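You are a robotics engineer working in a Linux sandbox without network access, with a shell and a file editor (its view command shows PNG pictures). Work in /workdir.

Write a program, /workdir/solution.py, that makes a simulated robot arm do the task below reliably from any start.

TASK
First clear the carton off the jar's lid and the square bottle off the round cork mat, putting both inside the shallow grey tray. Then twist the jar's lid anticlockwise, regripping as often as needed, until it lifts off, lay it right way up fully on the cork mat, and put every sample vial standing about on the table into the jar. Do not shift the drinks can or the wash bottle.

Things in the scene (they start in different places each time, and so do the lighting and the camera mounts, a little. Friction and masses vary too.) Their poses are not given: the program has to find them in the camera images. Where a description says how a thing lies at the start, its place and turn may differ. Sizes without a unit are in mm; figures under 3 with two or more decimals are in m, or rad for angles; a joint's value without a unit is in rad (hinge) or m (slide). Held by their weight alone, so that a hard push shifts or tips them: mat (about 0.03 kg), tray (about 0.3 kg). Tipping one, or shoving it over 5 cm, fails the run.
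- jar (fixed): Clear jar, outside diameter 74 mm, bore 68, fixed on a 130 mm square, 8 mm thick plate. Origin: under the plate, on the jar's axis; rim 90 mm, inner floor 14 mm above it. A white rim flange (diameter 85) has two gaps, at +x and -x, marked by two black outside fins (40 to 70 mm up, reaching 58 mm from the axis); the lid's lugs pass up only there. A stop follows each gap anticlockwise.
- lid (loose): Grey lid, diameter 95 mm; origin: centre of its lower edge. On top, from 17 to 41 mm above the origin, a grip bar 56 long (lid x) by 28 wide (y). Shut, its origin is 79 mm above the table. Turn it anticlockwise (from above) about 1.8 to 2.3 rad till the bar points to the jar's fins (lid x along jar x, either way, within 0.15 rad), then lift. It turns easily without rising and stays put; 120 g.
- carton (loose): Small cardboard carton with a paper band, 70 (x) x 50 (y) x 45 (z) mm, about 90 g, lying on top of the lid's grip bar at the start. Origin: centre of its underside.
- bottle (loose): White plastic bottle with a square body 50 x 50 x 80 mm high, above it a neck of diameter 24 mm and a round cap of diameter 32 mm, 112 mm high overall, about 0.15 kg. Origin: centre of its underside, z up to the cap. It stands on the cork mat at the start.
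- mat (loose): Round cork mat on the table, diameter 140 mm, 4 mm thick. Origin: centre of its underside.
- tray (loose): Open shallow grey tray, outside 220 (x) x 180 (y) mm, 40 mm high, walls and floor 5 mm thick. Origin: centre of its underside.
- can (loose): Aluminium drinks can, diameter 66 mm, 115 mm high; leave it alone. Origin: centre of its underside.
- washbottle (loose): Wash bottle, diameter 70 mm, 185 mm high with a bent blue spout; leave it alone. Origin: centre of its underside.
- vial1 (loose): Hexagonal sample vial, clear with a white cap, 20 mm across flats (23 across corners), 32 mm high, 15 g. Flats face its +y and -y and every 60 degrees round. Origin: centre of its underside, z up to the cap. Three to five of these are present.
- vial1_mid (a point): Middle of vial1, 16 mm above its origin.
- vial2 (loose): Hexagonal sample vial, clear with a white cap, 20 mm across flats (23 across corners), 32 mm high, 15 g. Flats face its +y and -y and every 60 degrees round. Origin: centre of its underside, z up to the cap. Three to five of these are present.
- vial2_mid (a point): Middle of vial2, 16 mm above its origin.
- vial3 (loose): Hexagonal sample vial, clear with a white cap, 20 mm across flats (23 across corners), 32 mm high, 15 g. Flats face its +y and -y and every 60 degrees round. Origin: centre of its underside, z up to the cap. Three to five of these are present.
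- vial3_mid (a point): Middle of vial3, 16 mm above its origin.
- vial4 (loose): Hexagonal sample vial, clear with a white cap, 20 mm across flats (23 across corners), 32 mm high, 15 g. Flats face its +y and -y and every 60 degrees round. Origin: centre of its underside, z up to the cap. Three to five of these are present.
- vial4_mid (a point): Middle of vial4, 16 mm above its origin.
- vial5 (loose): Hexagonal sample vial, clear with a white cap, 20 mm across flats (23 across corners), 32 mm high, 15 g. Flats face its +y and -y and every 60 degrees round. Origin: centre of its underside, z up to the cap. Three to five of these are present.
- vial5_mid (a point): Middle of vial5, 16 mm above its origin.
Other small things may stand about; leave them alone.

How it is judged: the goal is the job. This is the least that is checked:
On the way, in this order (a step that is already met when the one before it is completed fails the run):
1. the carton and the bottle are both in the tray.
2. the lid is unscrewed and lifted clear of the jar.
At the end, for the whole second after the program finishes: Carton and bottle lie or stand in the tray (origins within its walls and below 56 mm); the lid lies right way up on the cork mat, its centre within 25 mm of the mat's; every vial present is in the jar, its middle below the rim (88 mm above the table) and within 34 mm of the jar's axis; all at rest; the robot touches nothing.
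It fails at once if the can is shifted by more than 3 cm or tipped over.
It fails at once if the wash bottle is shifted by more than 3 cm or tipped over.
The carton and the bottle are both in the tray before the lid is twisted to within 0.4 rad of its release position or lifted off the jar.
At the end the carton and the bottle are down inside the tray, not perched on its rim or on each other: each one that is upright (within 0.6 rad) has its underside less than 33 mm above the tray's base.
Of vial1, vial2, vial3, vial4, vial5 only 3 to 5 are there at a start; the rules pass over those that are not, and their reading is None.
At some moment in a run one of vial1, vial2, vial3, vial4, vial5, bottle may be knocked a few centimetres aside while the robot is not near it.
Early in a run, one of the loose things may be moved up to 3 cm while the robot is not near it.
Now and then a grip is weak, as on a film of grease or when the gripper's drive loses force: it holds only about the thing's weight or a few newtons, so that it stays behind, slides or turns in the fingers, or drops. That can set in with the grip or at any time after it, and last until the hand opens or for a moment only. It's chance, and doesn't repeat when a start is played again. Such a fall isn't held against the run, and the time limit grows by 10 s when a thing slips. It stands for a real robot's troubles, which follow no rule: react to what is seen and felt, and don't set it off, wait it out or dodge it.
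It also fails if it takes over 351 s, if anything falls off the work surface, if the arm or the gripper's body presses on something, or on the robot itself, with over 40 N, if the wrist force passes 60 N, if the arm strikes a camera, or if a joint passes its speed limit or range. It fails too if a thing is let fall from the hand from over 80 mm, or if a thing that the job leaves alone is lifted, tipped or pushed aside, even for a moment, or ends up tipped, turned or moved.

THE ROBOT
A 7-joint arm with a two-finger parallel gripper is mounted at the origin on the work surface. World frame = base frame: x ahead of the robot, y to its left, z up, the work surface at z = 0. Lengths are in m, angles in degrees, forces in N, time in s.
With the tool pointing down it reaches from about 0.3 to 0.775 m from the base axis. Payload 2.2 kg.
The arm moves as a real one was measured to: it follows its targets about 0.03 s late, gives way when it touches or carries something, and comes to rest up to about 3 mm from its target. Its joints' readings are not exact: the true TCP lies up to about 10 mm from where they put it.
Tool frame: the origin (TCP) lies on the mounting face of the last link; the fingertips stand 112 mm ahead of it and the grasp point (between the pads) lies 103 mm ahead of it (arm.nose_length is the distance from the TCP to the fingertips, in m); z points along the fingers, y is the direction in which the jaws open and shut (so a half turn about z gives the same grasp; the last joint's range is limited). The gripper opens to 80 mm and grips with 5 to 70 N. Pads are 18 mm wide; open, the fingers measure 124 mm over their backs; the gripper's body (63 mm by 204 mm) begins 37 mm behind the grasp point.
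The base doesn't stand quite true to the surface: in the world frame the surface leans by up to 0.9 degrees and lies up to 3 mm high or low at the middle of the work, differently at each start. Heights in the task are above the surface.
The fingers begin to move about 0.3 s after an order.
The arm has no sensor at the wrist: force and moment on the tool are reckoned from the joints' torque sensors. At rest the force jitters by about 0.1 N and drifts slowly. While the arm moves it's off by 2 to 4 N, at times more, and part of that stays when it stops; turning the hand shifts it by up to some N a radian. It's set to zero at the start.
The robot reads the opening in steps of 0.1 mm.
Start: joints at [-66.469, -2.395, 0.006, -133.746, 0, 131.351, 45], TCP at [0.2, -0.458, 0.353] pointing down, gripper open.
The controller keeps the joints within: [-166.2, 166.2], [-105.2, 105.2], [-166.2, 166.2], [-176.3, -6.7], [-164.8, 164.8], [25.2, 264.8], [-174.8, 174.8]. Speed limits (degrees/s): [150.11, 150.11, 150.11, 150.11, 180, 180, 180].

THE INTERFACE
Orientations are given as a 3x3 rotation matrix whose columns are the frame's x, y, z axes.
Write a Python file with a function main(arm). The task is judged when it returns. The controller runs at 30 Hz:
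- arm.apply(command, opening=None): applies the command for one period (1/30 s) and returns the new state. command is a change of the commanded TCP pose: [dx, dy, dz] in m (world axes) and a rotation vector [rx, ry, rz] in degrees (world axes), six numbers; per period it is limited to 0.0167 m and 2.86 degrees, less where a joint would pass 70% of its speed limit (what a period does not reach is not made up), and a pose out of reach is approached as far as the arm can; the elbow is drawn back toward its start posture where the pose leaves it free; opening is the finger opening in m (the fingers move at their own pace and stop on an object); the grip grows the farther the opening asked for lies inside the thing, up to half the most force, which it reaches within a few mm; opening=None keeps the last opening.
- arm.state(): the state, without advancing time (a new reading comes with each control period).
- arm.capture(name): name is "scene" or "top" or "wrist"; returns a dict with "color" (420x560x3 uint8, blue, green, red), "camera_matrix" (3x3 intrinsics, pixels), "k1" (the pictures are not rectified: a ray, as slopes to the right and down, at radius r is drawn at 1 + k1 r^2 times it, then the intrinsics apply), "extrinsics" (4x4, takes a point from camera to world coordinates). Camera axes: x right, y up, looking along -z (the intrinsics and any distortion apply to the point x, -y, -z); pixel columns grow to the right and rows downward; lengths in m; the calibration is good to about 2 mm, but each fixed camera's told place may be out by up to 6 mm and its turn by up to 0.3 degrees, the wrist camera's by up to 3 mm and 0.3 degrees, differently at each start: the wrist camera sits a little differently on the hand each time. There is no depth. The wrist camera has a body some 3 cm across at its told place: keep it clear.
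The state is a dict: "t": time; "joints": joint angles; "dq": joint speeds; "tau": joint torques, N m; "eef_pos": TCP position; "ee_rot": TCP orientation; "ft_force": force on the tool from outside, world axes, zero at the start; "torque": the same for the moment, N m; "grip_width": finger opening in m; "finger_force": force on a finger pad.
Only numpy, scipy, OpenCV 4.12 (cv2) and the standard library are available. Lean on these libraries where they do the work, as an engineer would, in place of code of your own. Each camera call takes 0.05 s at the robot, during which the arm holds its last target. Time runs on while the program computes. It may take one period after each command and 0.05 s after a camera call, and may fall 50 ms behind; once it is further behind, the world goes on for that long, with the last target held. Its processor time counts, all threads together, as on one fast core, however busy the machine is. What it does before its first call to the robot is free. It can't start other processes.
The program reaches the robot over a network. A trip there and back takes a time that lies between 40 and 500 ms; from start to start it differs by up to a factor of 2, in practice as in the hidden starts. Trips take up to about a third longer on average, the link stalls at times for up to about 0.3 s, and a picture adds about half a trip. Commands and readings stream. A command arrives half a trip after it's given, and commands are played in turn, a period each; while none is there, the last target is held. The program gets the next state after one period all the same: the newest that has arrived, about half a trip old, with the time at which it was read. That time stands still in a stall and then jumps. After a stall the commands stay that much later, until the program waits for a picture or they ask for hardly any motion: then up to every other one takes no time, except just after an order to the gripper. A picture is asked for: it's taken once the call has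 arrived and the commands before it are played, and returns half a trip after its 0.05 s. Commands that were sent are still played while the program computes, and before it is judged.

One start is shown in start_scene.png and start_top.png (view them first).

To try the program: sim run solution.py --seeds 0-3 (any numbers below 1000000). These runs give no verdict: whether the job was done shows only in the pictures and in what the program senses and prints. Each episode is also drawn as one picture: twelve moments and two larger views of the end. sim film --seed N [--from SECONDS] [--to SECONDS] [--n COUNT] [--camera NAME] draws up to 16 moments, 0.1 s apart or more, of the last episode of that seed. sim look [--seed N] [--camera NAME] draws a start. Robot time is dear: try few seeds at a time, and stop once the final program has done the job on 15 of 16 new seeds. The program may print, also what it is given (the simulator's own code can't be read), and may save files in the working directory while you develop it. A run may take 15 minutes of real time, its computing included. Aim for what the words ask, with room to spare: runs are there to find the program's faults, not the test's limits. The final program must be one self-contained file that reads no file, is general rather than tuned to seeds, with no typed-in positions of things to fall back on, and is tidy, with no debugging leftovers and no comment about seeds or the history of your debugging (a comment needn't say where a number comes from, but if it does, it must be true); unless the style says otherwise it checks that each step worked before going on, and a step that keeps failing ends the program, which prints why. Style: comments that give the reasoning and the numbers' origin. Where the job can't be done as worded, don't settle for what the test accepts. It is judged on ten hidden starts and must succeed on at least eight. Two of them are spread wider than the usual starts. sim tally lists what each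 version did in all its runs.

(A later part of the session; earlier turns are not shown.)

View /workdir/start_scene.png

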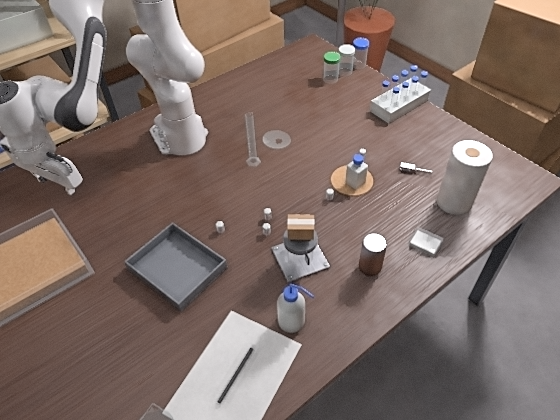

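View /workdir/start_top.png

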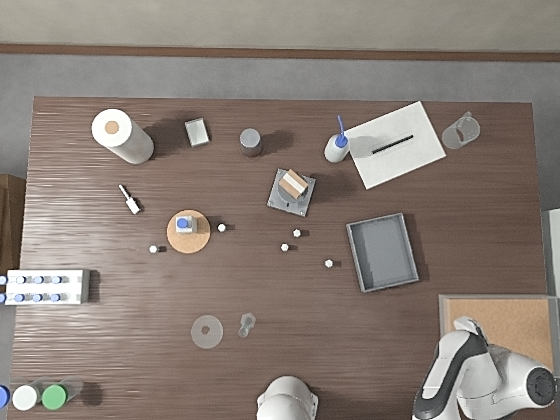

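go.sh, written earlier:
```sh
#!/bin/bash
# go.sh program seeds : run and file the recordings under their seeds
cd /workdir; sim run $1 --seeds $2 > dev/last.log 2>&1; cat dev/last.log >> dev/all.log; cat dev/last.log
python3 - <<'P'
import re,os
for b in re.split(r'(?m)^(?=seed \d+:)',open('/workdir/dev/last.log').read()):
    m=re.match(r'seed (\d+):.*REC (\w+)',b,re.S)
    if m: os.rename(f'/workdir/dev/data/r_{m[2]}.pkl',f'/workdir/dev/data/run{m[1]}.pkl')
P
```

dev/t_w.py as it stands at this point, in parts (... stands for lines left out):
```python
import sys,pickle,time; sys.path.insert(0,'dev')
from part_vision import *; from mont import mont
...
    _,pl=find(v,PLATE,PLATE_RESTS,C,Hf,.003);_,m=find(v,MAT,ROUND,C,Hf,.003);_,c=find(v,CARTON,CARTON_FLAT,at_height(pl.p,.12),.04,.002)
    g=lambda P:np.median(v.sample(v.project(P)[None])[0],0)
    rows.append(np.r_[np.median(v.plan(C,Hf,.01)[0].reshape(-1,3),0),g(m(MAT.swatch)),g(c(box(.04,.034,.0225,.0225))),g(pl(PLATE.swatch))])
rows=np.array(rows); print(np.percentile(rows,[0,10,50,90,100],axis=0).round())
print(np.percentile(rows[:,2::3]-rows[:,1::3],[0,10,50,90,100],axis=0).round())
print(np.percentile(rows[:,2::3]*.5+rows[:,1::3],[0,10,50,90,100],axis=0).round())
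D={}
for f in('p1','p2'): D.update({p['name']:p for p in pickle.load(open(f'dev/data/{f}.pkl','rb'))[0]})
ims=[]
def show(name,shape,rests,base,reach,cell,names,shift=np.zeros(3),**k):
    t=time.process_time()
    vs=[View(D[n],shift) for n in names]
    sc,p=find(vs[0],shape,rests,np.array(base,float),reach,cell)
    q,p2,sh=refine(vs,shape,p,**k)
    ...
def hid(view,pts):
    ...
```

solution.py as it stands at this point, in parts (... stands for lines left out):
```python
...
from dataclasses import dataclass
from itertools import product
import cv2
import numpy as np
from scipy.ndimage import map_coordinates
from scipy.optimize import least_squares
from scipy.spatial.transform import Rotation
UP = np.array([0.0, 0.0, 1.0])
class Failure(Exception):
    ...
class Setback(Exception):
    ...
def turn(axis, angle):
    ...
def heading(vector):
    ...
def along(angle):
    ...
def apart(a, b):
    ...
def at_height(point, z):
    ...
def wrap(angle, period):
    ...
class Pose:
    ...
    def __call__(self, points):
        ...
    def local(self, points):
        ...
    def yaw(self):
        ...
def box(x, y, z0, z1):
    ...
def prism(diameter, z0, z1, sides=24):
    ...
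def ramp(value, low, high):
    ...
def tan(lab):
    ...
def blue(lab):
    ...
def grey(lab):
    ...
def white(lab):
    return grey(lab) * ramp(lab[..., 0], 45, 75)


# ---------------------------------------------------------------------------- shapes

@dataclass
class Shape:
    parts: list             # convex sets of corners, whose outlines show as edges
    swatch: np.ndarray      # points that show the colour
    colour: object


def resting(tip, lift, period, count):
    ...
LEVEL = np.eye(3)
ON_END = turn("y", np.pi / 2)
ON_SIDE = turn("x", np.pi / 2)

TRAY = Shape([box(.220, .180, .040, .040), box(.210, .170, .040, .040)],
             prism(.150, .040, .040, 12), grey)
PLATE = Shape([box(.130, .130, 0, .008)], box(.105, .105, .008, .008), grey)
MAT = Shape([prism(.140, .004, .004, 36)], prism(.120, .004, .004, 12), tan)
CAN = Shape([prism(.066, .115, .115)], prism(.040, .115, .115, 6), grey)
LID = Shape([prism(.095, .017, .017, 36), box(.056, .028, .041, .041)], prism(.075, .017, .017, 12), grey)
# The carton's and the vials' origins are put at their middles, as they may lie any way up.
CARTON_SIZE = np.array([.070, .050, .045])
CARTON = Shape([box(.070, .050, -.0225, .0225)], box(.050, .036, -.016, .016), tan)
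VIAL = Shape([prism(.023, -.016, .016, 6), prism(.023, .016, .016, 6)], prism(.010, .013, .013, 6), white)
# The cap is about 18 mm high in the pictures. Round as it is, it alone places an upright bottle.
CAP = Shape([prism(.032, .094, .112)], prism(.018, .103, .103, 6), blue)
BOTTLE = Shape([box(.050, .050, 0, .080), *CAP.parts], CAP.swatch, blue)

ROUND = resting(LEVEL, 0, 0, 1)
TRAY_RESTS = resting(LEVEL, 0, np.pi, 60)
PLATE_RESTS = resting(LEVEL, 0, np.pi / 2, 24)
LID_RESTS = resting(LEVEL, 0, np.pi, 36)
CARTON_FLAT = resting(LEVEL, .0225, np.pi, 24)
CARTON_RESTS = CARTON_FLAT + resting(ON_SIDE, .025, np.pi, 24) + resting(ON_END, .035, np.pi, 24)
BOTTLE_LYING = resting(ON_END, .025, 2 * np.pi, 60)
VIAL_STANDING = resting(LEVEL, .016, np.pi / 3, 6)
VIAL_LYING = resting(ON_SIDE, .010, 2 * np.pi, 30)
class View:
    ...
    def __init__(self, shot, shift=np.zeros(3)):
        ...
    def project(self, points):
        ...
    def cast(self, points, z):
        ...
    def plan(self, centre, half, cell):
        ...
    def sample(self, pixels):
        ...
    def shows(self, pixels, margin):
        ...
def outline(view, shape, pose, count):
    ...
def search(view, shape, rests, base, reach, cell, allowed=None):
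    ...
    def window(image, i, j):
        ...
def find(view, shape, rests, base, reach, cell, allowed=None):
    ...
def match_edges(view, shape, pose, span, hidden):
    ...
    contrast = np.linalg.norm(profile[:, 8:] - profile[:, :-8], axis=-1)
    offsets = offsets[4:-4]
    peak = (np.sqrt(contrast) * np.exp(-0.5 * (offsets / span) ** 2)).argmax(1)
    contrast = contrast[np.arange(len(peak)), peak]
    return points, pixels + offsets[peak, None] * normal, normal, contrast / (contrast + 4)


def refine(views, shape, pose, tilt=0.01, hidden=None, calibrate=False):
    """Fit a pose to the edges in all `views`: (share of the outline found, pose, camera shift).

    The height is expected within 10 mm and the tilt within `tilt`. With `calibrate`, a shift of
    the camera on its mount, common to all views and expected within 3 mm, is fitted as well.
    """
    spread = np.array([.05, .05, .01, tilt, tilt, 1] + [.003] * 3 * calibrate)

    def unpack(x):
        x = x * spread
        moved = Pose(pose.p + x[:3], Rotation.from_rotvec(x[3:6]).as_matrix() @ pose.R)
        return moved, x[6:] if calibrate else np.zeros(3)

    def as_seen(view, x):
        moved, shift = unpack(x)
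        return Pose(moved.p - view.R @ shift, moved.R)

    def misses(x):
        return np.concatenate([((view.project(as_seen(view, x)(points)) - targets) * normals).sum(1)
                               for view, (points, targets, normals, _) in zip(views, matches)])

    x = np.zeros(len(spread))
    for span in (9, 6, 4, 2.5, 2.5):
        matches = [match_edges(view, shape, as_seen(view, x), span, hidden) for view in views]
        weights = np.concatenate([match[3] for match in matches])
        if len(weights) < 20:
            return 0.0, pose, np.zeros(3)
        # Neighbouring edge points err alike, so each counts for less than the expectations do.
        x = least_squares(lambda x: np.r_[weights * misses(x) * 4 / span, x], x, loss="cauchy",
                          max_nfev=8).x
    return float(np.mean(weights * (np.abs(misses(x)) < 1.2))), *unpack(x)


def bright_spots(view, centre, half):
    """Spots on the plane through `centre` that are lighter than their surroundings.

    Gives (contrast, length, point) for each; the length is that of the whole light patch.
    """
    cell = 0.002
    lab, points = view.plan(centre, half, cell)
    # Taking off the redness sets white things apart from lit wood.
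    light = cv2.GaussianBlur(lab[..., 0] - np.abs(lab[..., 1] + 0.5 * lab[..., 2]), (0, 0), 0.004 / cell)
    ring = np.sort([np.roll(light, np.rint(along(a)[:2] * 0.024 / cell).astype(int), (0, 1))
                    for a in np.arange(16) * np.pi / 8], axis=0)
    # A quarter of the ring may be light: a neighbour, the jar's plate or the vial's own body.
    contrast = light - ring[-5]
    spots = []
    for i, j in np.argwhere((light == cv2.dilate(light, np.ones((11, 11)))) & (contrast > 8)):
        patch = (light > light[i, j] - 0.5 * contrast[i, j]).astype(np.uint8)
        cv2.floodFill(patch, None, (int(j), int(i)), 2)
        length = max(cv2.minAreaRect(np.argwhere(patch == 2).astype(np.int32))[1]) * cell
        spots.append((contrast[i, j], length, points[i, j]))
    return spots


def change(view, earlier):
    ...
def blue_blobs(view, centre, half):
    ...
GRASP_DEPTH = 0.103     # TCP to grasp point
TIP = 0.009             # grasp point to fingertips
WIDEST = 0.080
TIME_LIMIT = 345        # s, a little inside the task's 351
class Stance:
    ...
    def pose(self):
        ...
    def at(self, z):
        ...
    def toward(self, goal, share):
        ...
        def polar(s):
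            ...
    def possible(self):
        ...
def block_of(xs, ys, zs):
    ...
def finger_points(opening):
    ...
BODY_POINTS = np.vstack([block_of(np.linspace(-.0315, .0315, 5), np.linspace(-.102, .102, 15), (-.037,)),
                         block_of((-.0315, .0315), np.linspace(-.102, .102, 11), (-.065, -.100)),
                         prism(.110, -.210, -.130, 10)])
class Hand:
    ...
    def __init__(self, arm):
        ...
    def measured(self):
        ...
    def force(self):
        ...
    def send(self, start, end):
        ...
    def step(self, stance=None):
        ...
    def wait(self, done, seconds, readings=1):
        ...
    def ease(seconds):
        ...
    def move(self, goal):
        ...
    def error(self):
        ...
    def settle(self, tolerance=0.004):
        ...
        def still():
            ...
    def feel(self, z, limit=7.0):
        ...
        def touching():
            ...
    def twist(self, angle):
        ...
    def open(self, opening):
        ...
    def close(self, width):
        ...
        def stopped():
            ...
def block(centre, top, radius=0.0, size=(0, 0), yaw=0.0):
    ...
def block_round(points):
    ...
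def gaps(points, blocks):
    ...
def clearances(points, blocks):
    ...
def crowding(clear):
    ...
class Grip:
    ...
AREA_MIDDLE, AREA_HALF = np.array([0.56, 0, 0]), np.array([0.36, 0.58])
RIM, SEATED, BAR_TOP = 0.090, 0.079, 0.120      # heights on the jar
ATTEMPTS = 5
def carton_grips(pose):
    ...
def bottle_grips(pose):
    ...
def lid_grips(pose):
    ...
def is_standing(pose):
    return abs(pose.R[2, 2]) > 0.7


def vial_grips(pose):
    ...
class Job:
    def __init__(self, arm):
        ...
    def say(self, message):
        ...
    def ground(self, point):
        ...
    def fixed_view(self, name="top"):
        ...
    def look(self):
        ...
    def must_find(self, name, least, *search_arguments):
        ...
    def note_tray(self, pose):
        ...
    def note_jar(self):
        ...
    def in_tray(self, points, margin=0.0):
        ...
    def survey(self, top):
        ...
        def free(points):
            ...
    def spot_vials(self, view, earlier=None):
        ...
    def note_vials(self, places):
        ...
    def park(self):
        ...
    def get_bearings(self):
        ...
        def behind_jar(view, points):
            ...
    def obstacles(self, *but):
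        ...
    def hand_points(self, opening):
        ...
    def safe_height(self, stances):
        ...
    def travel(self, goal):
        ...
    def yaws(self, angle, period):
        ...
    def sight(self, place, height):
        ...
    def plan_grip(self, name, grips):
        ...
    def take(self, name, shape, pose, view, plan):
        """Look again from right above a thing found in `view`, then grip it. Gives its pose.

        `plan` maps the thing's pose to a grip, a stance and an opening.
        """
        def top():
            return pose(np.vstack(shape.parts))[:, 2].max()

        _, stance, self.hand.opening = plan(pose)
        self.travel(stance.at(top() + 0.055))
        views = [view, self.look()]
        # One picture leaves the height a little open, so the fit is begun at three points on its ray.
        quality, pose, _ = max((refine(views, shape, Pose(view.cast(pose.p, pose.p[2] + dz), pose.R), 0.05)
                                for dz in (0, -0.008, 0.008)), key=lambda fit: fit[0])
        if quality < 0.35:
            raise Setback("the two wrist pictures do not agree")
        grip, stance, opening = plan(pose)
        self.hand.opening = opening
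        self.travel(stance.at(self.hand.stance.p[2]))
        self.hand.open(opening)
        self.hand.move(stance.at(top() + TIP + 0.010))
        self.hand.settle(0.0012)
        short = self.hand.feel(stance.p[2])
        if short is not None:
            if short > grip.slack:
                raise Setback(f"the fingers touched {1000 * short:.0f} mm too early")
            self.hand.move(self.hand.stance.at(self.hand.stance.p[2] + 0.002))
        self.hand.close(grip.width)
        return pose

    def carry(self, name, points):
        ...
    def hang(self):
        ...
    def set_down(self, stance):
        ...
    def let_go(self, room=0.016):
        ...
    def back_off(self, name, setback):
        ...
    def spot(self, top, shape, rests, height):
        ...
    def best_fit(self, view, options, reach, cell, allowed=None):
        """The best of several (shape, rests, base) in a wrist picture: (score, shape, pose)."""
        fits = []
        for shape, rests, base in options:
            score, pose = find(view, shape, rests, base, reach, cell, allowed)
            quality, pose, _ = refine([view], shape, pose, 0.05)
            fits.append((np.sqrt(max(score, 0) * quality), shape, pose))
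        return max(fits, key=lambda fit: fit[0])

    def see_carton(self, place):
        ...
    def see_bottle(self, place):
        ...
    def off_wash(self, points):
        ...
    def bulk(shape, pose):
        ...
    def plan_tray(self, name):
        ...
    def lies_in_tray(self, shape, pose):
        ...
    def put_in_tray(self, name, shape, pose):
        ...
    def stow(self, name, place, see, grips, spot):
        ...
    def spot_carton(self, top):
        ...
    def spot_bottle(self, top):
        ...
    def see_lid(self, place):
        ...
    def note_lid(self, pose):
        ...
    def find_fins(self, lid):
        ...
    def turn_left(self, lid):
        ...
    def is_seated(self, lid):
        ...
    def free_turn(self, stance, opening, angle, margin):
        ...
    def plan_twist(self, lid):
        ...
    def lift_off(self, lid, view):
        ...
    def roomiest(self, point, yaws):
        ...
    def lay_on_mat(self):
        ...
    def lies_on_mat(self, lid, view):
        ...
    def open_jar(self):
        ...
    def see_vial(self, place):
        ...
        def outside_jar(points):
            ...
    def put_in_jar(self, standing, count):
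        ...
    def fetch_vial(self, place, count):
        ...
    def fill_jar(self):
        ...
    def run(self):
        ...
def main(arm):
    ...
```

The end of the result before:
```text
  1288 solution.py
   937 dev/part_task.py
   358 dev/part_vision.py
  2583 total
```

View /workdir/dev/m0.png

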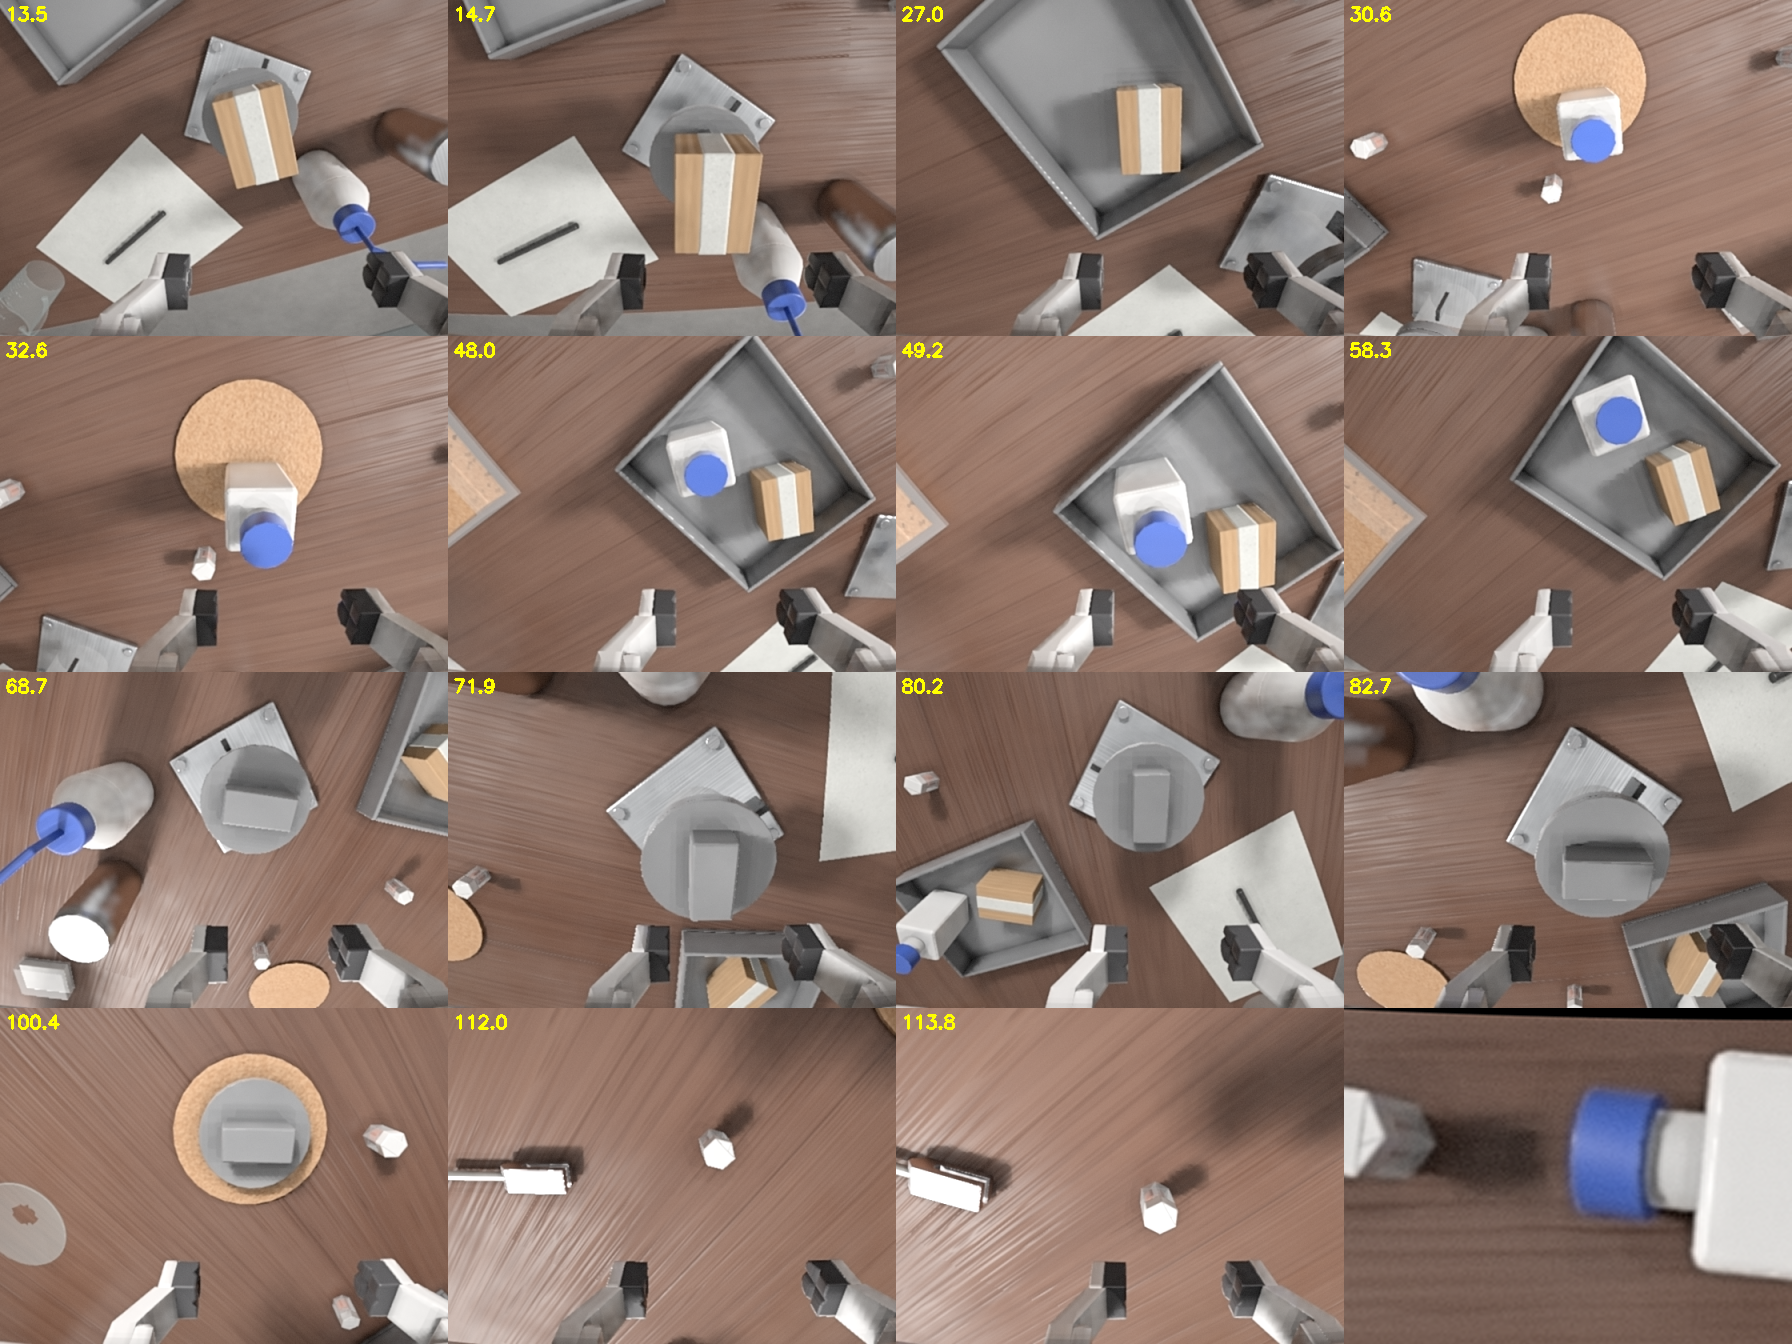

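```bash
cd /workdir; python3 - <<'E'
s=open('solution.py').read()
a=s.index("def refine("); b=s.index("def bright_spots")
s=s[:a]+'''def refine(views, shape, pose, hidden=None, calibrate=False):
    """Fit a pose to the edges in all `views`: (share of the outline found, pose, camera shift).

    `spread` says how far each unknown is expected to lie from its first guess. One of them is how
    many pixels the outline is swollen by glare, which would otherwise be taken for nearness. With
    `calibrate`, a shift of the camera on its mount, common to all views, is fitted as well.
    """
    spread = np.array([.05, .05, .006, shape.tilt, shape.tilt, 1, 0.5] + [.003] * 3 * calibrate)

    def unpack(x):
        x = x * spread
        moved = Pose(pose.p + x[:3], Rotation.from_rotvec(x[3:6]).as_matrix() @ pose.R)
        return moved, x[7:] if calibrate else np.zeros(3)

    def as_seen(view, x):
        moved, shift = unpack(x)
        return Pose(moved.p - view.R @ shift, moved.R)

    def misses(x):
        return x[6] * spread[6] + np.concatenate(
            [((view.project(as_seen(view, x)(points)) - targets) * normals).sum(1)
             for view, (points, targets, normals, _) in zip(views, matches)])

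    def residuals(x):
        # Cauchy's loss, so that stray edges hardly pull, but on the edges only. They are weighted
        # down as well, because neighbouring points err alike.
        miss = misses(x) * 4 / span
        return np.r_[0.5 * weights * np.sign(miss) * np.sqrt(np.log1p(miss ** 2)), x]

    x = np.zeros(len(spread))
    for span in (9, 6, 4, 2.5, 2.5):
        matches = [match_edges(view, shape, as_seen(view, x), span, hidden) for view in views]
        weights = np.concatenate([match[3] for match in matches])
        if len(weights) < 20:
            return 0.0, pose, np.zeros(3)
        x = least_squares(residuals, x, max_nfev=8).x
    return float(np.mean(weights * (np.abs(misses(x)) < 1.2))), *unpack(x)


'''+s[b:]
s=s.replace('''    colour: object
''','''    colour: object
    tilt: float = 0.01      # how far from level it is expected to rest
''')
s=s.replace("prism(.075, .017, .017, 12), grey)","prism(.075, .017, .017, 12), grey, 0.04)")
s=s.replace("box(.050, .036, -.016, .016), tan)","box(.050, .036, -.016, .016), tan, 0.08)")
s=s.replace("CAP.swatch, blue)","CAP.swatch, blue, 0.08)")
s=s.replace("CAP = Shape([prism(.032, .094, .112)], prism(.018, .103, .103, 6), blue)","CAP = Shape([prism(.032, .094, .112)], prism(.018, .103, .103, 6), blue, 0.002)")
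s=s.replace("pose.R), 0.05)","pose.R))").replace("refine([view], shape, pose, 0.05)","refine([view], shape, pose)")
s=s.replace("return abs(pose.R[2, 2]) > 0.7\n","return bool(abs(pose.R[2, 2]) > 0.7)\n")
open('solution.py','w').write(s)
E
cat > dev/t_w2.py <<'E'
import sys,pickle,time; sys.path.insert(0,'.')
from solution import *
np.set_printoptions(precision=4,suppress=True,linewidth=220)
D={}
for f in('p1','p2'): D.update({p['name']:p for p in pickle.load(open(f'dev/data/{f}.pkl','rb'))[0]})
D.update({f"{p['t']:.1f}":p for p in pickle.load(open('dev/data/run2.pkl','rb'))[0]})
def show(name,shape,rests,base,reach,cell,names,shift=np.zeros(3),**k):
    vs=[View(D[n],shift) for n in names]
    sc,p=find(vs[0],shape,rests,np.array(base,float),reach,cell)
    q,p2,sh=refine(vs,shape,p,**k)
    print(name,round(sc,2),p.p,'->',round(q,2),p2.p,round(np.degrees(p2.yaw),1),p2.R[2],sh); return sh
def hid(view,pts):
    return np.any([apart(view.cast(pts,z).T,[.68,-.117])<.052 for z in(.08,.1,.125,.165)],0)
sh=show('plate',PLATE,PLATE_RESTS,[.67,-.1,0],.03,.0015,['carton1','carton2','carton3'],hidden=hid,calibrate=True)
for z in (0,.008):
  for n in(['68.7','71.9'],['80.2','82.7']): show('lid',LID,LID_RESTS,[.67,-.1,.079+z],.03,.001,n,sh)
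  for n in(['30.6'],['30.6','32.6']): show('cap',CAP,ROUND,[.5,.2,.004+z],.06,.001,n,sh)
  show('cap',CAP,ROUND,[.4,-.28,.004+z],.06,.001,['48.0','49.2'],sh)
  for n in(['vial3','vial0'],['vial1','vial2'],['vial0']): show('vial',VIAL,VIAL_STANDING,[.44,-.08,z],.05,.0007,n,sh)
  for n in(['112.0'],['112.0','113.8']): show('vial',VIAL,VIAL_STANDING,[.5,.4,z],.05,.0007,n,sh)
E
python3 dev/t_w2.py
```

```text
plate 0.53 [ 0.6768 -0.1158  0.    ] -> 0.91 [ 0.6799 -0.1135  0.0039] 52.2 [ 0.0026 -0.0009  1.    ] [-0.0006 -0.0036 -0.0004]
lid 0.62 [ 0.6785 -0.113   0.079 ] -> 0.64 [ 0.6785 -0.1139  0.0833] 15.8 [ 0.01   -0.0235  0.9997] [0. 0. 0.]
lid 0.69 [ 0.6785 -0.114   0.079 ] -> 0.69 [ 0.6782 -0.1124  0.0835] 82.1 [ 0.0099 -0.0012  0.9999] [0. 0. 0.]
cap 0.82 [0.487  0.1755 0.004 ] -> 0.79 [0.4866 0.1759 0.0033] -6.5 [0. 0. 1.] [0. 0. 0.]
cap 0.82 [0.487  0.1755 0.004 ] -> 0.83 [0.4847 0.1763 0.0102] -24.1 [-0.0001  0.0002  1.    ] [0. 0. 0.]
cap 0.81 [ 0.3925 -0.2825  0.004 ] -> 0.81 [ 0.3918 -0.2822  0.0058] 21.0 [0.0001 0.0001 1.    ] [0. 0. 0.]
vial 0.8 [ 0.4246 -0.0657  0.016 ] -> 0.83 [ 0.4248 -0.0656  0.0184] 56.1 [-0.0007 -0.0023  1.    ] [0. 0. 0.]
vial 0.73 [ 0.4246 -0.0684  0.016 ] -> 0.85 [ 0.4243 -0.0675  0.0176] 56.1 [ 0.0042 -0.0049  1.    ] [0. 0. 0.]
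vial 0.73 [ 0.4232 -0.0664  0.016 ] -> 0.82 [ 0.4257 -0.0654  0.0198] -3.7 [-0.0016 -0.0018  1.    ] [0. 0. 0.]
vial 0.72 [0.5031 0.4011 0.016 ] -> 0.89 [0.5056 0.3999 0.0235] 22.3 [-0.0006  0.0019  1.    ] [0. 0. 0.]
vial 0.72 [0.5031 0.4011 0.016 ] -> 0.88 [0.5068 0.3996 0.0268] 22.4 [-0.0017  0.0057  1.    ] [0. 0. 0.]
lid 0.62 [ 0.6805 -0.1145  0.087 ] -> 0.65 [ 0.6786 -0.1139  0.0834] 15.9 [ 0.0092 -0.0236  0.9997] [0. 0. 0.]
lid 0.61 [ 0.6775 -0.112   0.087 ] -> 0.7 [ 0.6783 -0.1124  0.0835] 82.1 [ 0.01   -0.0011  0.9999] [0. 0. 0.]
cap 0.76 [0.484  0.1765 0.012 ] -> 0.81 [0.4856 0.1759 0.0062] -8.0 [0.     0.0001 1.    ] [0. 0. 0.]
cap 0.76 [0.484  0.1765 0.012 ] -> 0.83 [0.4846 0.1763 0.0104] -24.7 [-0.0001  0.0002  1.    ] [0. 0. 0.]
cap 0.75 [ 0.39   -0.2815  0.012 ] -> 0.81 [ 0.3917 -0.2822  0.0061] 17.3 [0.0001 0.0001 1.    ] [0. 0. 0.]
vial 0.82 [ 0.4253 -0.0643  0.024 ] -> 0.83 [ 0.4248 -0.0656  0.0184] 56.1 [-0.0008 -0.0023  1.    ] [0. 0. 0.]
vial 0.74 [ 0.4232 -0.0632  0.024 ] -> 0.85 [ 0.4243 -0.0675  0.0176] -3.9 [0.0058 0.0013 1.    ] [0. 0. 0.]
vial 0.78 [ 0.4278 -0.0646  0.024 ] -> 0.83 [ 0.4269 -0.065   0.0218] -3.9 [-0.003  -0.0025  1.    ] [0. 0. 0.]
vial 0.82 [0.506 0.4   0.024] -> 0.89 [0.507  0.3993 0.0274] 22.2 [-0.0006  0.0032  1.    ] [0. 0. 0.]
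vial 0.82 [0.506 0.4   0.024] -> 0.88 [0.5069 0.3995 0.027 ] 22.4 [-0.0019  0.0059  1.    ] [0. 0. 0.]
```

```bash
cd /workdir; time dev/go.sh dev/harness.py 5-6
```

```text
seed 5: ran (138.98 s, 4.41 s of it while the program computed)
  peaks (forces smoothed over 0.04 s; joint_speed as a share of its limit): {'wrist_N': 13.93, 'joint_speed': 0.43}
  printed:
     11.1 s  jar at [0.537 0.08  0.003]; wrist camera off by [-0.8  0.2  0.8] mm, top camera by [3.5 2.7 2.7] mm
     12.5 s     fit CARTON 0.75 [0.5413 0.0801 0.1457] up[-0.01 -0.01  1.  ]
     20.8 s     took [0.5409 0.0808 0.1452] up[0.   0.03 1.  ] hand [0.5409 0.0808 0.1454] yaw 35 lean 0.0 w 0.0496 F [-0.3 -6.5  2. ]
                touch 9.7 short
     29.7 s     fit CARTON 0.83 [ 0.5773 -0.3675  0.0281] up[ 0.01 -0.01  1.  ]
     29.7 s  carton is in the tray
     34.2 s     fit CAP 0.84 [0.4681 0.2732 0.0057] up[-0.  0.  1.]
     34.2 s     fit BOTTLE 0.35 [0.4647 0.3577 0.0315] up[-1.   -0.02  0.02]
     40.6 s     took [0.4693 0.2746 0.0106] up[-0.  0.  1.] hand [0.4693 0.2746 0.1136] yaw 15 lean 0.0 w 0.0313 F [-1.4 -5.1 -0.4]
                touch 12.8 short
     50.9 s     fit CAP 0.83 [ 0.6567 -0.3193  0.002 ] up[-0. -0.  1.]
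     50.9 s     fit BOTTLE 0.50 [ 0.531  -0.3774  0.0316] up[-1.   -0.03 -0.01]
     50.9 s  bottle is in the tray
     59.4 s     fit LID 0.66 [0.5365 0.0788 0.082 ] up[0.01 0.02 1.  ]
     67.0 s     took [0.5361 0.0788 0.0817] up[0.   0.01 1.  ] hand [0.5363 0.0785 0.1137] yaw 51 lean 0.0 w 0.0279 F [-0.7 -5.5  2.2]
     71.7 s  lid turned by 2.20 rad
     73.3 s  lid: it slipped from the fingers
     86.0 s     fit LID 0.65 [0.5373 0.0768 0.0822] up[ 0.03 -0.    1.  ]
     92.8 s     took [0.5367 0.077  0.0807] up[0.04 0.01 1.  ] hand [0.5381 0.0774 0.1126] yaw -4 lean 0.0 w 0.0279 F [-2.3 -2.9  1.5]
     93.3 s  lid turned by 0.02 rad
     95.1 s  lid: it slipped from the fingers
    106.2 s     fit LID 0.65 [0.5375 0.0769 0.0822] up[ 0.03 -0.    1.  ]
    112.5 s     took [0.5371 0.0771 0.0816] up[0.04 0.   1.  ] hand [0.5382 0.0771 0.1136] yaw -4 lean 0.0 w 0.0279 F [-2.4 -4.4 -0.4]
    112.9 s  lid turned by 0.02 rad
    115.0 s  lid is off
                touch 15.4 short
    121.0 s     fit LID 0.69 [0.4863 0.2942 0.0082] up[-0.02 -0.01  1.  ]
    121.0 s     fit MAT 0.86 [0.4848 0.2955 0.0073] up[0. 0. 1.]
    121.0 s  lid is on the mat, 2 mm off its middle
    126.7 s  3 vials seen
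    132.6 s     fit VIAL 0.82 [0.3362 0.3123 0.0253] up[-0.    0.01  1.  ]
    137.5 s     took [0.3355 0.3125 0.0238] up[-0.01  0.01  1.  ] hand [0.3355 0.3125 0.0368] yaw -63 lean 0.0 w 0.0197 F [ 2.  -1.1  1.3]
    Traceback (most recent call last):
      File "/workdir/dev/harness.py", line 34, in run
        try: S.main(r)
             ~~~~~~^^^
      File "/workdir/solution.py", line 1292, in main
        job.run()
        ~~~~~~~^^
      File "/workdir/solution.py", line 1285, in run
        self.fill_jar()
        ~~~~~~~~~~~~~^^
      File "/workdir/solution.py", line 1256, in fill_jar
        if self.fetch_vial(place, count):
           ~~~~~~~~~~~~~~~^^^^^^^^^^^^^^
      File "/workdir/solution.py", line 1241, in fetch_vial
        self.put_in_jar(standing, count)
        ~~~~~~~~~~~~~~~^^^^^^^^^^^^^^^^^
      File "/workdir/solution.py", line 1212, in put_in_jar
        spots = [(0.017, RIM + TIP + 0.002)] * 5 * standing + [(0.0, RIM + TIP - 0.022)]
                ~~~~~~~~~~~~~~~~~~~~~~~~~~~~~~~~~^~~~~~~~~~
    TypeError: can't multiply sequence by non-int of type 'numpy.bool'
    
    REC cdab49
seed 6: ran (103.52 s, 3.03 s of it while the program computed)
  peaks (forces smoothed over 0.04 s; joint_speed as a share of its limit): {'wrist_N': 13.37, 'joint_speed': 0.41}
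  printed:
     11.3 s  jar at [ 0.638 -0.082  0.007]; wrist camera off by [-0.4 -2.3  1. ] mm, top camera by [4.9 3.5 7.4] mm
     13.2 s     fit CARTON 0.72 [ 0.6342 -0.082   0.152 ] up[-0.02 -0.01  1.  ]
     22.0 s     took [ 0.635  -0.0815  0.1511] up[0.03 0.01 1.  ] hand [ 0.635  -0.0815  0.1517] yaw 63 lean 0.0 w 0.0496 F [-8.3 -7.   1.5]
                touch 14.3 short
     30.1 s     fit CARTON 0.81 [ 0.5735 -0.2795  0.0328] up[-0.07  0.03  1.  ]
     30.1 s  carton is in the tray
     34.8 s     fit CAP 0.80 [0.5489 0.3133 0.0109] up[-0.  0.  1.]
     34.8 s     fit BOTTLE 0.35 [0.5625 0.3968 0.0363] up[-1.   -0.01  0.02]
     40.0 s     took [0.5495 0.3144 0.0152] up[-0.  0.  1.] hand [0.5495 0.3144 0.1182] yaw 30 lean 0.0 w 0.0313 F [-9.6 -3.   0.6]
                touch 16.9 short
     50.6 s     fit CAP 0.80 [ 0.6686 -0.2628  0.0093] up[-0. -0.  1.]
     50.6 s     fit BOTTLE 0.42 [ 0.546  -0.3295  0.0341] up[-1.   -0.03 -0.03]
     50.6 s  bottle is in the tray
     59.3 s     fit LID 0.71 [ 0.6392 -0.0832  0.0899] up[-0.01 -0.    1.  ]
     67.0 s     took [ 0.6385 -0.0826  0.0871] up[-0.01 -0.03  1.  ] hand [ 0.6382 -0.0818  0.1191] yaw 43 lean 0.0 w 0.0279 F [-11.3  -5.3   1.8]
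     71.6 s  lid turned by 2.10 rad
     74.6 s  lid is off
                touch 15.6 short
     83.3 s     fit LID 0.73 [0.5508 0.3321 0.0145] up[-0.02 -0.01  1.  ]
     83.3 s     fit MAT 0.80 [0.5489 0.3329 0.0111] up[0. 0. 1.]
     83.3 s  lid is on the mat, 2 mm off its middle
     89.6 s  5 vials seen
     96.0 s     fit VIAL 0.79 [0.329  0.4077 0.0293] up[-0.  0.  1.]
    101.8 s     took [0.3292 0.4079 0.0298] up[-0.    0.01  1.  ] hand [0.3292 0.4079 0.0428] yaw -20 lean 0.0 w 0.0197 F [-5.1 -0.1  0.4]
    Traceback (most recent call last):
      File "/workdir/dev/harness.py", line 34, in run
        try: S.main(r)
             ~~~~~~^^^
      File "/workdir/solution.py", line 1292, in main
        job.run()
        ~~~~~~~^^
      File "/workdir/solution.py", line 1285, in run
        self.fill_jar()
        ~~~~~~~~~~~~~^^
      File "/workdir/solution.py", line 1256, in fill_jar
        if self.fetch_vial(place, count):
           ~~~~~~~~~~~~~~~^^^^^^^^^^^^^^
      File "/workdir/solution.py", line 1241, in fetch_vial
        self.put_in_jar(standing, count)
        ~~~~~~~~~~~~~~~^^^^^^^^^^^^^^^^^
      File "/workdir/solution.py", line 1212, in put_in_jar
        spots = [(0.017, RIM + TIP + 0.002)] * 5 * standing + [(0.0, RIM + TIP - 0.022)]
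                ~~~~~~~~~~~~~~~~~~~~~~~~~~~~~~~~~^~~~~~~~~~
    TypeError: can't multiply sequence by non-int of type 'numpy.bool'
    
    REC 390efe
seed 5 drawn, picture: /workdir/pics/film_22_5.png
seed 6 drawn, picture: /workdir/pics/film_22_6.png
2 run

real	2m24.528s
user	0m0.038s
sys	0m0.019s
```

```bash
cd /workdir; cat > dev/plot.py <<'E'
import sys,pickle,numpy as np
P,L,F=pickle.load(open(f'dev/data/run{sys.argv[1]}.pkl','rb'))
np.set_printoptions(precision=1,suppress=True,linewidth=200,sign=' ')
for a,b,k in np.array(sys.argv[2:],float).reshape(-1,3):
    for c,o,s in [l for l in L if a<l[2]['t']<b][::int(k)]:
        R=s['ee_rot']; print(f"{s['t']:.2f}",(s['eef_pos']+R[:,2]*.103)*1000,f"yaw {np.degrees(np.arctan2(R[1,0],R[0,0])):.1f}",'F',s['ft_force'],'Tz',round(s['torque'][2],2),'w',round(s['grip_width']*1000,1),round(s['finger_force'],1))
    print()
E
python3 dev/plot.py 5 65.5 71.5 8 71.5 73.4 3 93 95.2 3 112.8 115 3; python3 dev/plot.py 6 65 75 8
```

```text
65.54 [ 536.    78.4  126.7] yaw 51.4 F [ 0.7 -6.6  0.7] Tz 1.35 w 52.0 0.0
65.81 [ 536.    78.4  119.8] yaw 51.3 F [ 0.2 -5.7  1.4] Tz 1.2 w 52.0 0.0
66.06 [ 536.    78.3  114.1] yaw 51.3 F [-0.2 -5.8  2. ] Tz 1.22 w 52.0 0.0
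66.33 [ 536.1   78.4  113.1] yaw 51.3 F [-0.4 -6.   2.1] Tz 1.21 w 52.0 0.0
66.60 [ 536.1   78.4  113.1] yaw 51.3 F [-0.5 -5.8  2.4] Tz 1.22 w 49.2 0.0
66.88 [ 536.1   78.5  113. ] yaw 51.3 F [-0.4 -5.6  2.1] Tz 1.18 w 27.9 35.0
67.14 [ 536.1   78.5  113. ] yaw 51.3 F [-0.8 -5.6  2.7] Tz 1.18 w 27.9 35.0
67.41 [ 536.1   78.6  113. ] yaw 52.2 F [-0.1 -5.5  1.6] Tz 1.16 w 27.9 35.0
67.67 [ 536.1   78.6  113. ] yaw 55.1 F [-0.2 -5.5  2. ] Tz 1.13 w 28.0 7.7
67.94 [ 536.1   78.8  113.1] yaw 59.0 F [-0.1 -6.5  1.6] Tz 1.31 w 28.0 7.7
68.21 [ 536.2   78.7  113.2] yaw 65.4 F [ 0.4 -7.5 -0. ] Tz 1.47 w 28.0 7.7
68.47 [ 536.2   78.8  113.3] yaw 73.1 F [-1.5 -8.3  0.5] Tz 1.48 w 28.0 7.7
68.74 [ 536.3   78.8  113.6] yaw 82.6 F [-0.8 -8.5  0.6] Tz 1.45 w 28.0 7.7
68.91 [ 536.4   78.8  113.6] yaw 89.0 F [ 0.5 -8.1  1.7] Tz 1.4 w 28.0 7.7
69.27 [ 536.4   79.   113.8] yaw 101.2 F [ 2.2 -7.1 -1.8] Tz 1.33 w 28.0 7.7
69.54 [ 536.6   78.6  113.9] yaw 112.8 F [ 3.5 -9.5 -1.7] Tz 1.61 w 28.0 7.7
69.80 [ 536.6   78.7  113.9] yaw 123.8 F [ 4.2 -6.7 -1.3] Tz 1.2 w 28.0 7.7
70.06 [ 536.6   78.7  114. ] yaw 134.5 F [ 3.6 -7.5 -0.3] Tz 0.92 w 28.0 7.7
70.34 [ 536.7   78.7  114. ] yaw 145.5 F [ 5.8 -5.6  1.6] Tz 1.11 w 28.0 7.7
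70.58 [ 536.7   78.8  114. ] yaw 154.0 F [ 5.6 -6.2  0.1] Tz 0.88 w 28.0 7.7
70.87 [ 536.7   78.8  114. ] yaw 162.6 F [ 5.1 -4.2 -0.1] Tz 0.69 w 28.0 7.7
71.14 [ 536.7   78.8  114. ] yaw 169.2 F [ 3.5 -5.2 -0.8] Tz 0.18 w 28.0 7.7
71.38 [ 536.7   78.8  113.9] yaw 173.6 F [ 5.3 -4.6 -1.7] Tz 0.48 w 28.0 7.7

71.54 [ 536.7   78.4  113.9] yaw 175.5 F [ 6.  -4.7 -1.3] Tz 0.5 w 28.0 7.7
71.63 [ 536.8   78.4  113.8] yaw 176.3 F [ 6.4 -4.7 -2. ] Tz 0.57 w 28.0 7.7
71.74 [ 536.9   78.4  113.8] yaw 176.9 F [ 6.6 -4.5 -1.5] Tz 0.56 w 28.0 7.7
71.84 [ 536.9   78.4  113.7] yaw 177.2 F [ 6.5 -5.  -0.9] Tz 0.53 w 28.0 7.7
71.94 [ 536.9   78.4  113.6] yaw 177.3 F [ 6.4 -4.8 -0.7] Tz 0.59 w 28.0 7.7
72.04 [ 537.    78.5  113.8] yaw 177.3 F [ 6.  -5.1 -2.5] Tz 0.53 w 28.0 7.7
72.13 [ 537.5   78.6  116.1] yaw 177.3 F [ 6.1 -4.9 -3. ] Tz 0.54 w 28.0 7.7
72.24 [ 537.5   78.6  119.8] yaw 177.3 F [ 6.5 -4.9 -0.8] Tz 0.6 w 28.0 7.7
72.33 [ 537.3   78.5  119.9] yaw 177.3 F [ 6.7 -5.3 -0.5] Tz 0.58 w 28.0 7.7
72.43 [ 537.4   78.6  120.3] yaw 177.3 F [ 6.6 -5.3 -1.9] Tz 0.59 w 28.0 7.7
72.53 [ 537.6   78.6  122.9] yaw 177.3 F [ 6.  -5.3 -1.6] Tz 0.46 w 28.0 7.7
72.63 [ 537.5   78.5  126.3] yaw 177.3 F [ 5.7 -5.  -0.8] Tz 0.49 w 28.0 7.7
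72.74 [ 537.3   78.4  126.1] yaw 177.3 F [ 5.7 -5.4 -0.4] Tz 0.46 w 28.0 7.7
72.82 [ 537.4   78.5  126.5] yaw 177.3 F [ 5.5 -5.  -1.8] Tz 0.46 w 28.0 7.7
72.94 [ 537.5   78.5  130.5] yaw 177.3 F [ 5.2 -5.  -0.9] Tz 0.36 w 27.9 7.7
73.03 [ 537.4   78.5  132.7] yaw 177.3 F [ 5.7 -5.2 -1. ] Tz 0.42 w 27.7 7.7
73.14 [ 537.3   78.5  132.7] yaw 177.3 F [ 5.8 -5.2 -0.7] Tz 0.41 w 27.7 7.7
73.24 [ 537.4   78.5  133.6] yaw 177.3 F [ 5.6 -5.2 -2.2] Tz 0.4 w 27.6 7.7
73.34 [ 537.5   78.7  137.7] yaw 177.3 F [ 6.6 -5.  -0.8] Tz 0.58 w 13.3 0.0

93.03 [ 538.    77.3  111.9] yaw -4.1 F [-2.  -3.2  0.2] Tz 0.69 w 28.1 2.8
93.12 [ 538.    77.3  111.9] yaw -4.0 F [-1.9 -3.1  0.3] Tz 0.65 w 28.1 2.8
93.22 [ 538.    77.3  111.9] yaw -3.6 F [-1.8 -3.2  0.1] Tz 0.65 w 28.1 2.8
93.33 [ 538.    77.3  111.9] yaw -3.0 F [-1.8 -3.5  0.5] Tz 0.7 w 28.1 2.8
93.42 [ 538.    77.3  111.9] yaw -2.7 F [-1.6 -3.1  0.6] Tz 0.64 w 28.1 2.8
93.50 [ 538.    77.3  111.9] yaw -2.7 F [-1.5 -3.1  0.8] Tz 0.64 w 28.1 2.8
93.62 [ 538.1   77.4  112. ] yaw -2.7 F [-1.8 -3.2  0.2] Tz 0.65 w 28.1 2.8
93.70 [ 538.6   77.5  113.5] yaw -2.7 F [-1.7 -3.8 -0.3] Tz 0.66 w 28.0 2.8
93.83 [ 538.8   77.3  117.9] yaw -2.7 F [-1.1 -4.5  1.4] Tz 0.65 w 28.1 2.8
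93.92 [ 538.5   77.3  118.1] yaw -2.7 F [-1.1 -3.6  0.8] Tz 0.61 w 28.1 2.8
94.01 [ 538.4   77.3  118. ] yaw -2.7 F [-0.9 -4.1  0.6] Tz 0.62 w 28.1 2.8
94.12 [ 538.7   77.4  119.8] yaw -2.7 F [-0.7 -4.3 -0.1] Tz 0.57 w 28.1 2.8
94.22 [ 538.7   77.3  123.8] yaw -2.7 F [-0.6 -3.8  0.4] Tz 0.5 w 28.1 2.8
94.30 [ 538.6   77.3  124.7] yaw -2.7 F [-0.4 -3.7  0.7] Tz 0.53 w 28.0 2.8
94.42 [ 538.3   77.3  124.4] yaw -2.7 F [-0.6 -4.2  0.1] Tz 0.55 w 28.1 2.8
94.53 [ 538.6   77.3  125.8] yaw -2.7 F [-0.9 -3.8 -0.3] Tz 0.56 w 28.0 2.8
94.62 [ 538.6   77.2  129.5] yaw -2.7 F [-1.1 -3.4  1.6] Tz 0.56 w 28.0 2.8
94.72 [ 538.4   77.3  131. ] yaw -2.7 F [-0.9 -2.9  1.5] Tz 0.53 w 28.0 2.8
94.82 [ 538.3   77.3  130.8] yaw -2.7 F [-1.3 -3.4  1.5] Tz 0.56 w 28.0 2.8
94.92 [ 538.5   77.3  132. ] yaw -2.7 F [-1.1 -3.4  0.2] Tz 0.54 w 28.0 2.8
95.02 [ 538.6   77.4  135.5] yaw -2.7 F [-1.9 -2.   0.6] Tz 0.59 w 23.9 0.0
95.12 [ 538.3   77.8  137.3] yaw -2.7 F [-1.9 -2.1  0.5] Tz 0.61 w 4.5 0.0

112.83 [ 538.2   77.2  112.8] yaw -3.2 F [-1.7 -4.1 -0.1] Tz 0.83 w 27.9 34.7
112.93 [ 538.2   77.1  112.8] yaw -2.8 F [-1.9 -4.3  0.2] Tz 0.81 w 27.9 34.7
113.03 [ 538.2   77.1  112.8] yaw -2.7 F [-1.9 -4.1  0.1] Tz 0.82 w 27.9 34.7
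113.13 [ 538.3   77.2  113. ] yaw -2.7 F [-2.4 -4.  -1.4] Tz 0.83 w 27.9 34.7
113.22 [ 538.8   77.3  115.4] yaw -2.7 F [-3.5 -3.6 -1.6] Tz 0.92 w 27.9 34.7
113.33 [ 538.7   77.4  118.3] yaw -2.7 F [-3.2 -4.2 -0.9] Tz 1.02 w 27.9 34.7
113.42 [ 538.7   77.2  119. ] yaw -2.7 F [-3.3 -3.7 -2. ] Tz 0.99 w 27.9 34.7
113.53 [ 538.7   77.2  121.8] yaw -2.7 F [-2.7 -4.  -1. ] Tz 0.86 w 27.9 34.7
113.62 [ 538.7   77.3  124.3] yaw -2.7 F [-2.5 -4.3  0.4] Tz 0.91 w 27.9 34.7
113.72 [ 538.7   77.2  125.4] yaw -2.7 F [-2.9 -4.6 -0.5] Tz 0.99 w 27.9 34.7
113.83 [ 538.8   77.1  128. ] yaw -2.7 F [-3.2 -4.6 -0. ] Tz 1.06 w 27.9 34.7
113.93 [ 538.7   77.2  130.4] yaw -2.7 F [-2.9 -4.1  0.9] Tz 0.95 w 27.9 34.7
114.03 [ 538.7   77.2  131.5] yaw -2.7 F [-3.2 -4.  -0.5] Tz 0.94 w 27.9 34.7
114.13 [ 538.7   77.1  134.4] yaw -2.7 F [-2.6 -4.  -0.4] Tz 0.91 w 27.9 34.7
114.22 [ 538.6   77.1  136.2] yaw -2.7 F [-3.2 -3.9 -0.3] Tz 0.95 w 27.9 34.7
114.33 [ 538.5   77.1  137.9] yaw -2.7 F [-2.7 -4.  -1. ] Tz 0.93 w 27.9 34.7
114.42 [ 538.5   77.1  140.3] yaw -2.7 F [-3.3 -4.4 -0.2] Tz 1.05 w 27.9 34.7
114.53 [ 538.4   77.1  142.2] yaw -2.7 F [-3.  -4.8  0.1] Tz 1.02 w 27.9 34.7
114.63 [ 538.3   77.1  142.3] yaw -2.7 F [-3.3 -4.9  0.1] Tz 1.11 w 27.9 34.7
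114.72 [ 538.3   77.1  142.3] yaw -2.7 F [-3.4 -4.7  0. ] Tz 1.13 w 27.9 34.7
114.83 [ 538.3   77.1  142.3] yaw -2.7 F [-3.5 -4.8 -0.1] Tz 1.13 w 27.9 34.7
114.93 [ 538.3   77.1  142.3] yaw -2.7 F [-3.6 -4.7 -0.1] Tz 1.13 w 27.9 34.7

65.03 [637.9 -81.9 147. ] yaw 43.0 F [-9.9 -4.2  0.2] Tz -1.82 w 52.0 0.0
65.29 [637.8 -81.9 138.8] yaw 43.0 F [-9.9 -4.2 -0.9] Tz -1.78 w 52.0 0.0
65.56 [637.6 -81.8 131.8] yaw 43.0 F [-9.1 -5.1  0.7] Tz -1.65 w 52.0 0.0
65.83 [637.6 -81.8 124.9] yaw 43.0 F [-9.9 -5.5  1.3] Tz -1.82 w 52.0 0.0
66.09 [637.7 -81.9 118.9] yaw 43.0 F [-11.3  -5.6   0.4] Tz -2.04 w 52.0 0.0
66.31 [637.8 -81.8 118.3] yaw 43.0 F [-11.   -5.3   0.6] Tz -2.05 w 52.0 0.0
66.61 [637.8 -81.9 118.3] yaw 43.0 F [-11.2  -5.4   0.5] Tz -2.03 w 46.6 0.0
66.89 [637.9 -81.9 118.3] yaw 43.0 F [-11.2  -5.2   1.2] Tz -2.0 w 27.9 35.0
67.15 [637.8 -81.9 118.2] yaw 43.0 F [-11.5  -5.3   1.8] Tz -1.98 w 27.9 35.0
67.42 [637.9 -81.8 118.2] yaw 43.7 F [-10.   -4.6   0.8] Tz -1.9 w 27.9 35.0
67.70 [637.9 -81.8 118.3] yaw 46.6 F [-9.2 -4.6 -0.1] Tz -1.77 w 27.9 35.0
67.95 [638.  -81.4 118.3] yaw 51.0 F [-8.8 -3.3 -0.4] Tz -1.68 w 27.9 35.0
68.23 [637.9 -81.6 118.4] yaw 58.1 F [-8.3 -4.5  0.4] Tz -1.63 w 27.9 35.0
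68.49 [638.  -81.6 118.4] yaw 66.2 F [-8.2 -5.7 -1.1] Tz -1.76 w 27.9 35.0
68.76 [638.  -81.7 118.4] yaw 74.1 F [-8.7 -6.2 -0.9] Tz -1.92 w 27.9 35.0
69.03 [638.1 -81.5 118.5] yaw 82.6 F [-7.8 -7.4 -1.1] Tz -1.9 w 27.9 35.0
69.28 [638.1 -81.6 118.5] yaw 93.2 F [ -6.7 -10.   -1.6] Tz -2.1 w 27.9 35.0
69.56 [638.2 -81.7 118.6] yaw 104.9 F [-6.1 -8.6 -0.8] Tz -1.76 w 27.9 35.0
69.83 [638.3 -81.9 118.6] yaw 116.2 F [ -4.4 -10.1   0.4] Tz -1.87 w 27.9 35.0
70.10 [638.4 -81.6 118.6] yaw 127.4 F [-3.4 -9.9 -0.2] Tz -1.75 w 27.9 35.0
70.34 [638.4 -81.8 118.6] yaw 136.4 F [ -2.3 -11.    1.1] Tz -1.84 w 27.9 35.0
70.62 [638.5 -81.9 118.6] yaw 145.8 F [ -2.3 -10.9   0.4] Tz -1.68 w 27.9 35.0
70.90 [638.9 -82.1 118.6] yaw 153.2 F [ -3.6 -10.7  -0.4] Tz -1.4 w 27.9 35.0
71.17 [639.2 -82.2 118.6] yaw 158.7 F [ -1.9 -10.6  -0.8] Tz -1.41 w 27.9 35.0
71.43 [639.4 -82.9 118.6] yaw 162.1 F [-1.  -9.5  0. ] Tz -1.27 w 27.9 35.0
71.70 [640.  -83.  118.6] yaw 163.5 F [-1.1 -9.9  1.1] Tz -1.36 w 27.9 35.0
71.97 [640.5 -82.9 118.7] yaw 163.5 F [ -0.3 -10.2  -1.3] Tz -1.45 w 27.9 35.0
72.23 [640.7 -82.9 123.9] yaw 163.5 F [-0.1 -9.4 -0.4] Tz -1.34 w 27.9 35.0
72.49 [640.6 -82.9 124.2] yaw 163.5 F [-0.2 -9.8 -2.3] Tz -1.4 w 27.9 35.0
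72.76 [640.4 -82.9 128.9] yaw 163.5 F [ 0.2 -9.5 -1.4] Tz -1.39 w 27.9 35.0
73.00 [640.9 -83.  131. ] yaw 163.5 F [ 0.3 -9.  -1.1] Tz -1.31 w 27.9 35.0
73.30 [640.2 -82.9 134.1] yaw 163.5 F [ 0.3 -8.7 -1.1] Tz -1.32 w 27.9 35.0
73.56 [640.8 -83.  139.1] yaw 163.5 F [ 0.1 -8.9 -0.8] Tz -1.3 w 27.9 35.0
73.83 [640.3 -83.  139.5] yaw 163.5 F [ 0.  -8.3 -1.3] Tz -1.26 w 27.9 35.0
74.05 [640.7 -83.  145.1] yaw 163.5 F [-0.1 -8.4 -1. ] Tz -1.2 w 27.9 35.0
74.37 [640.6 -83.  145.5] yaw 163.5 F [-0.3 -8.4 -1.6] Tz -1.17 w 27.9 35.0
74.63 [640.6 -83.  147.5] yaw 163.5 F [-1.2 -7.8 -1.6] Tz -1.02 w 27.9 35.0
74.89 [640.5 -83.  147.4] yaw 163.5 F [-1.  -8.1 -1.8] Tz -1.07 w 27.9 35.0
```

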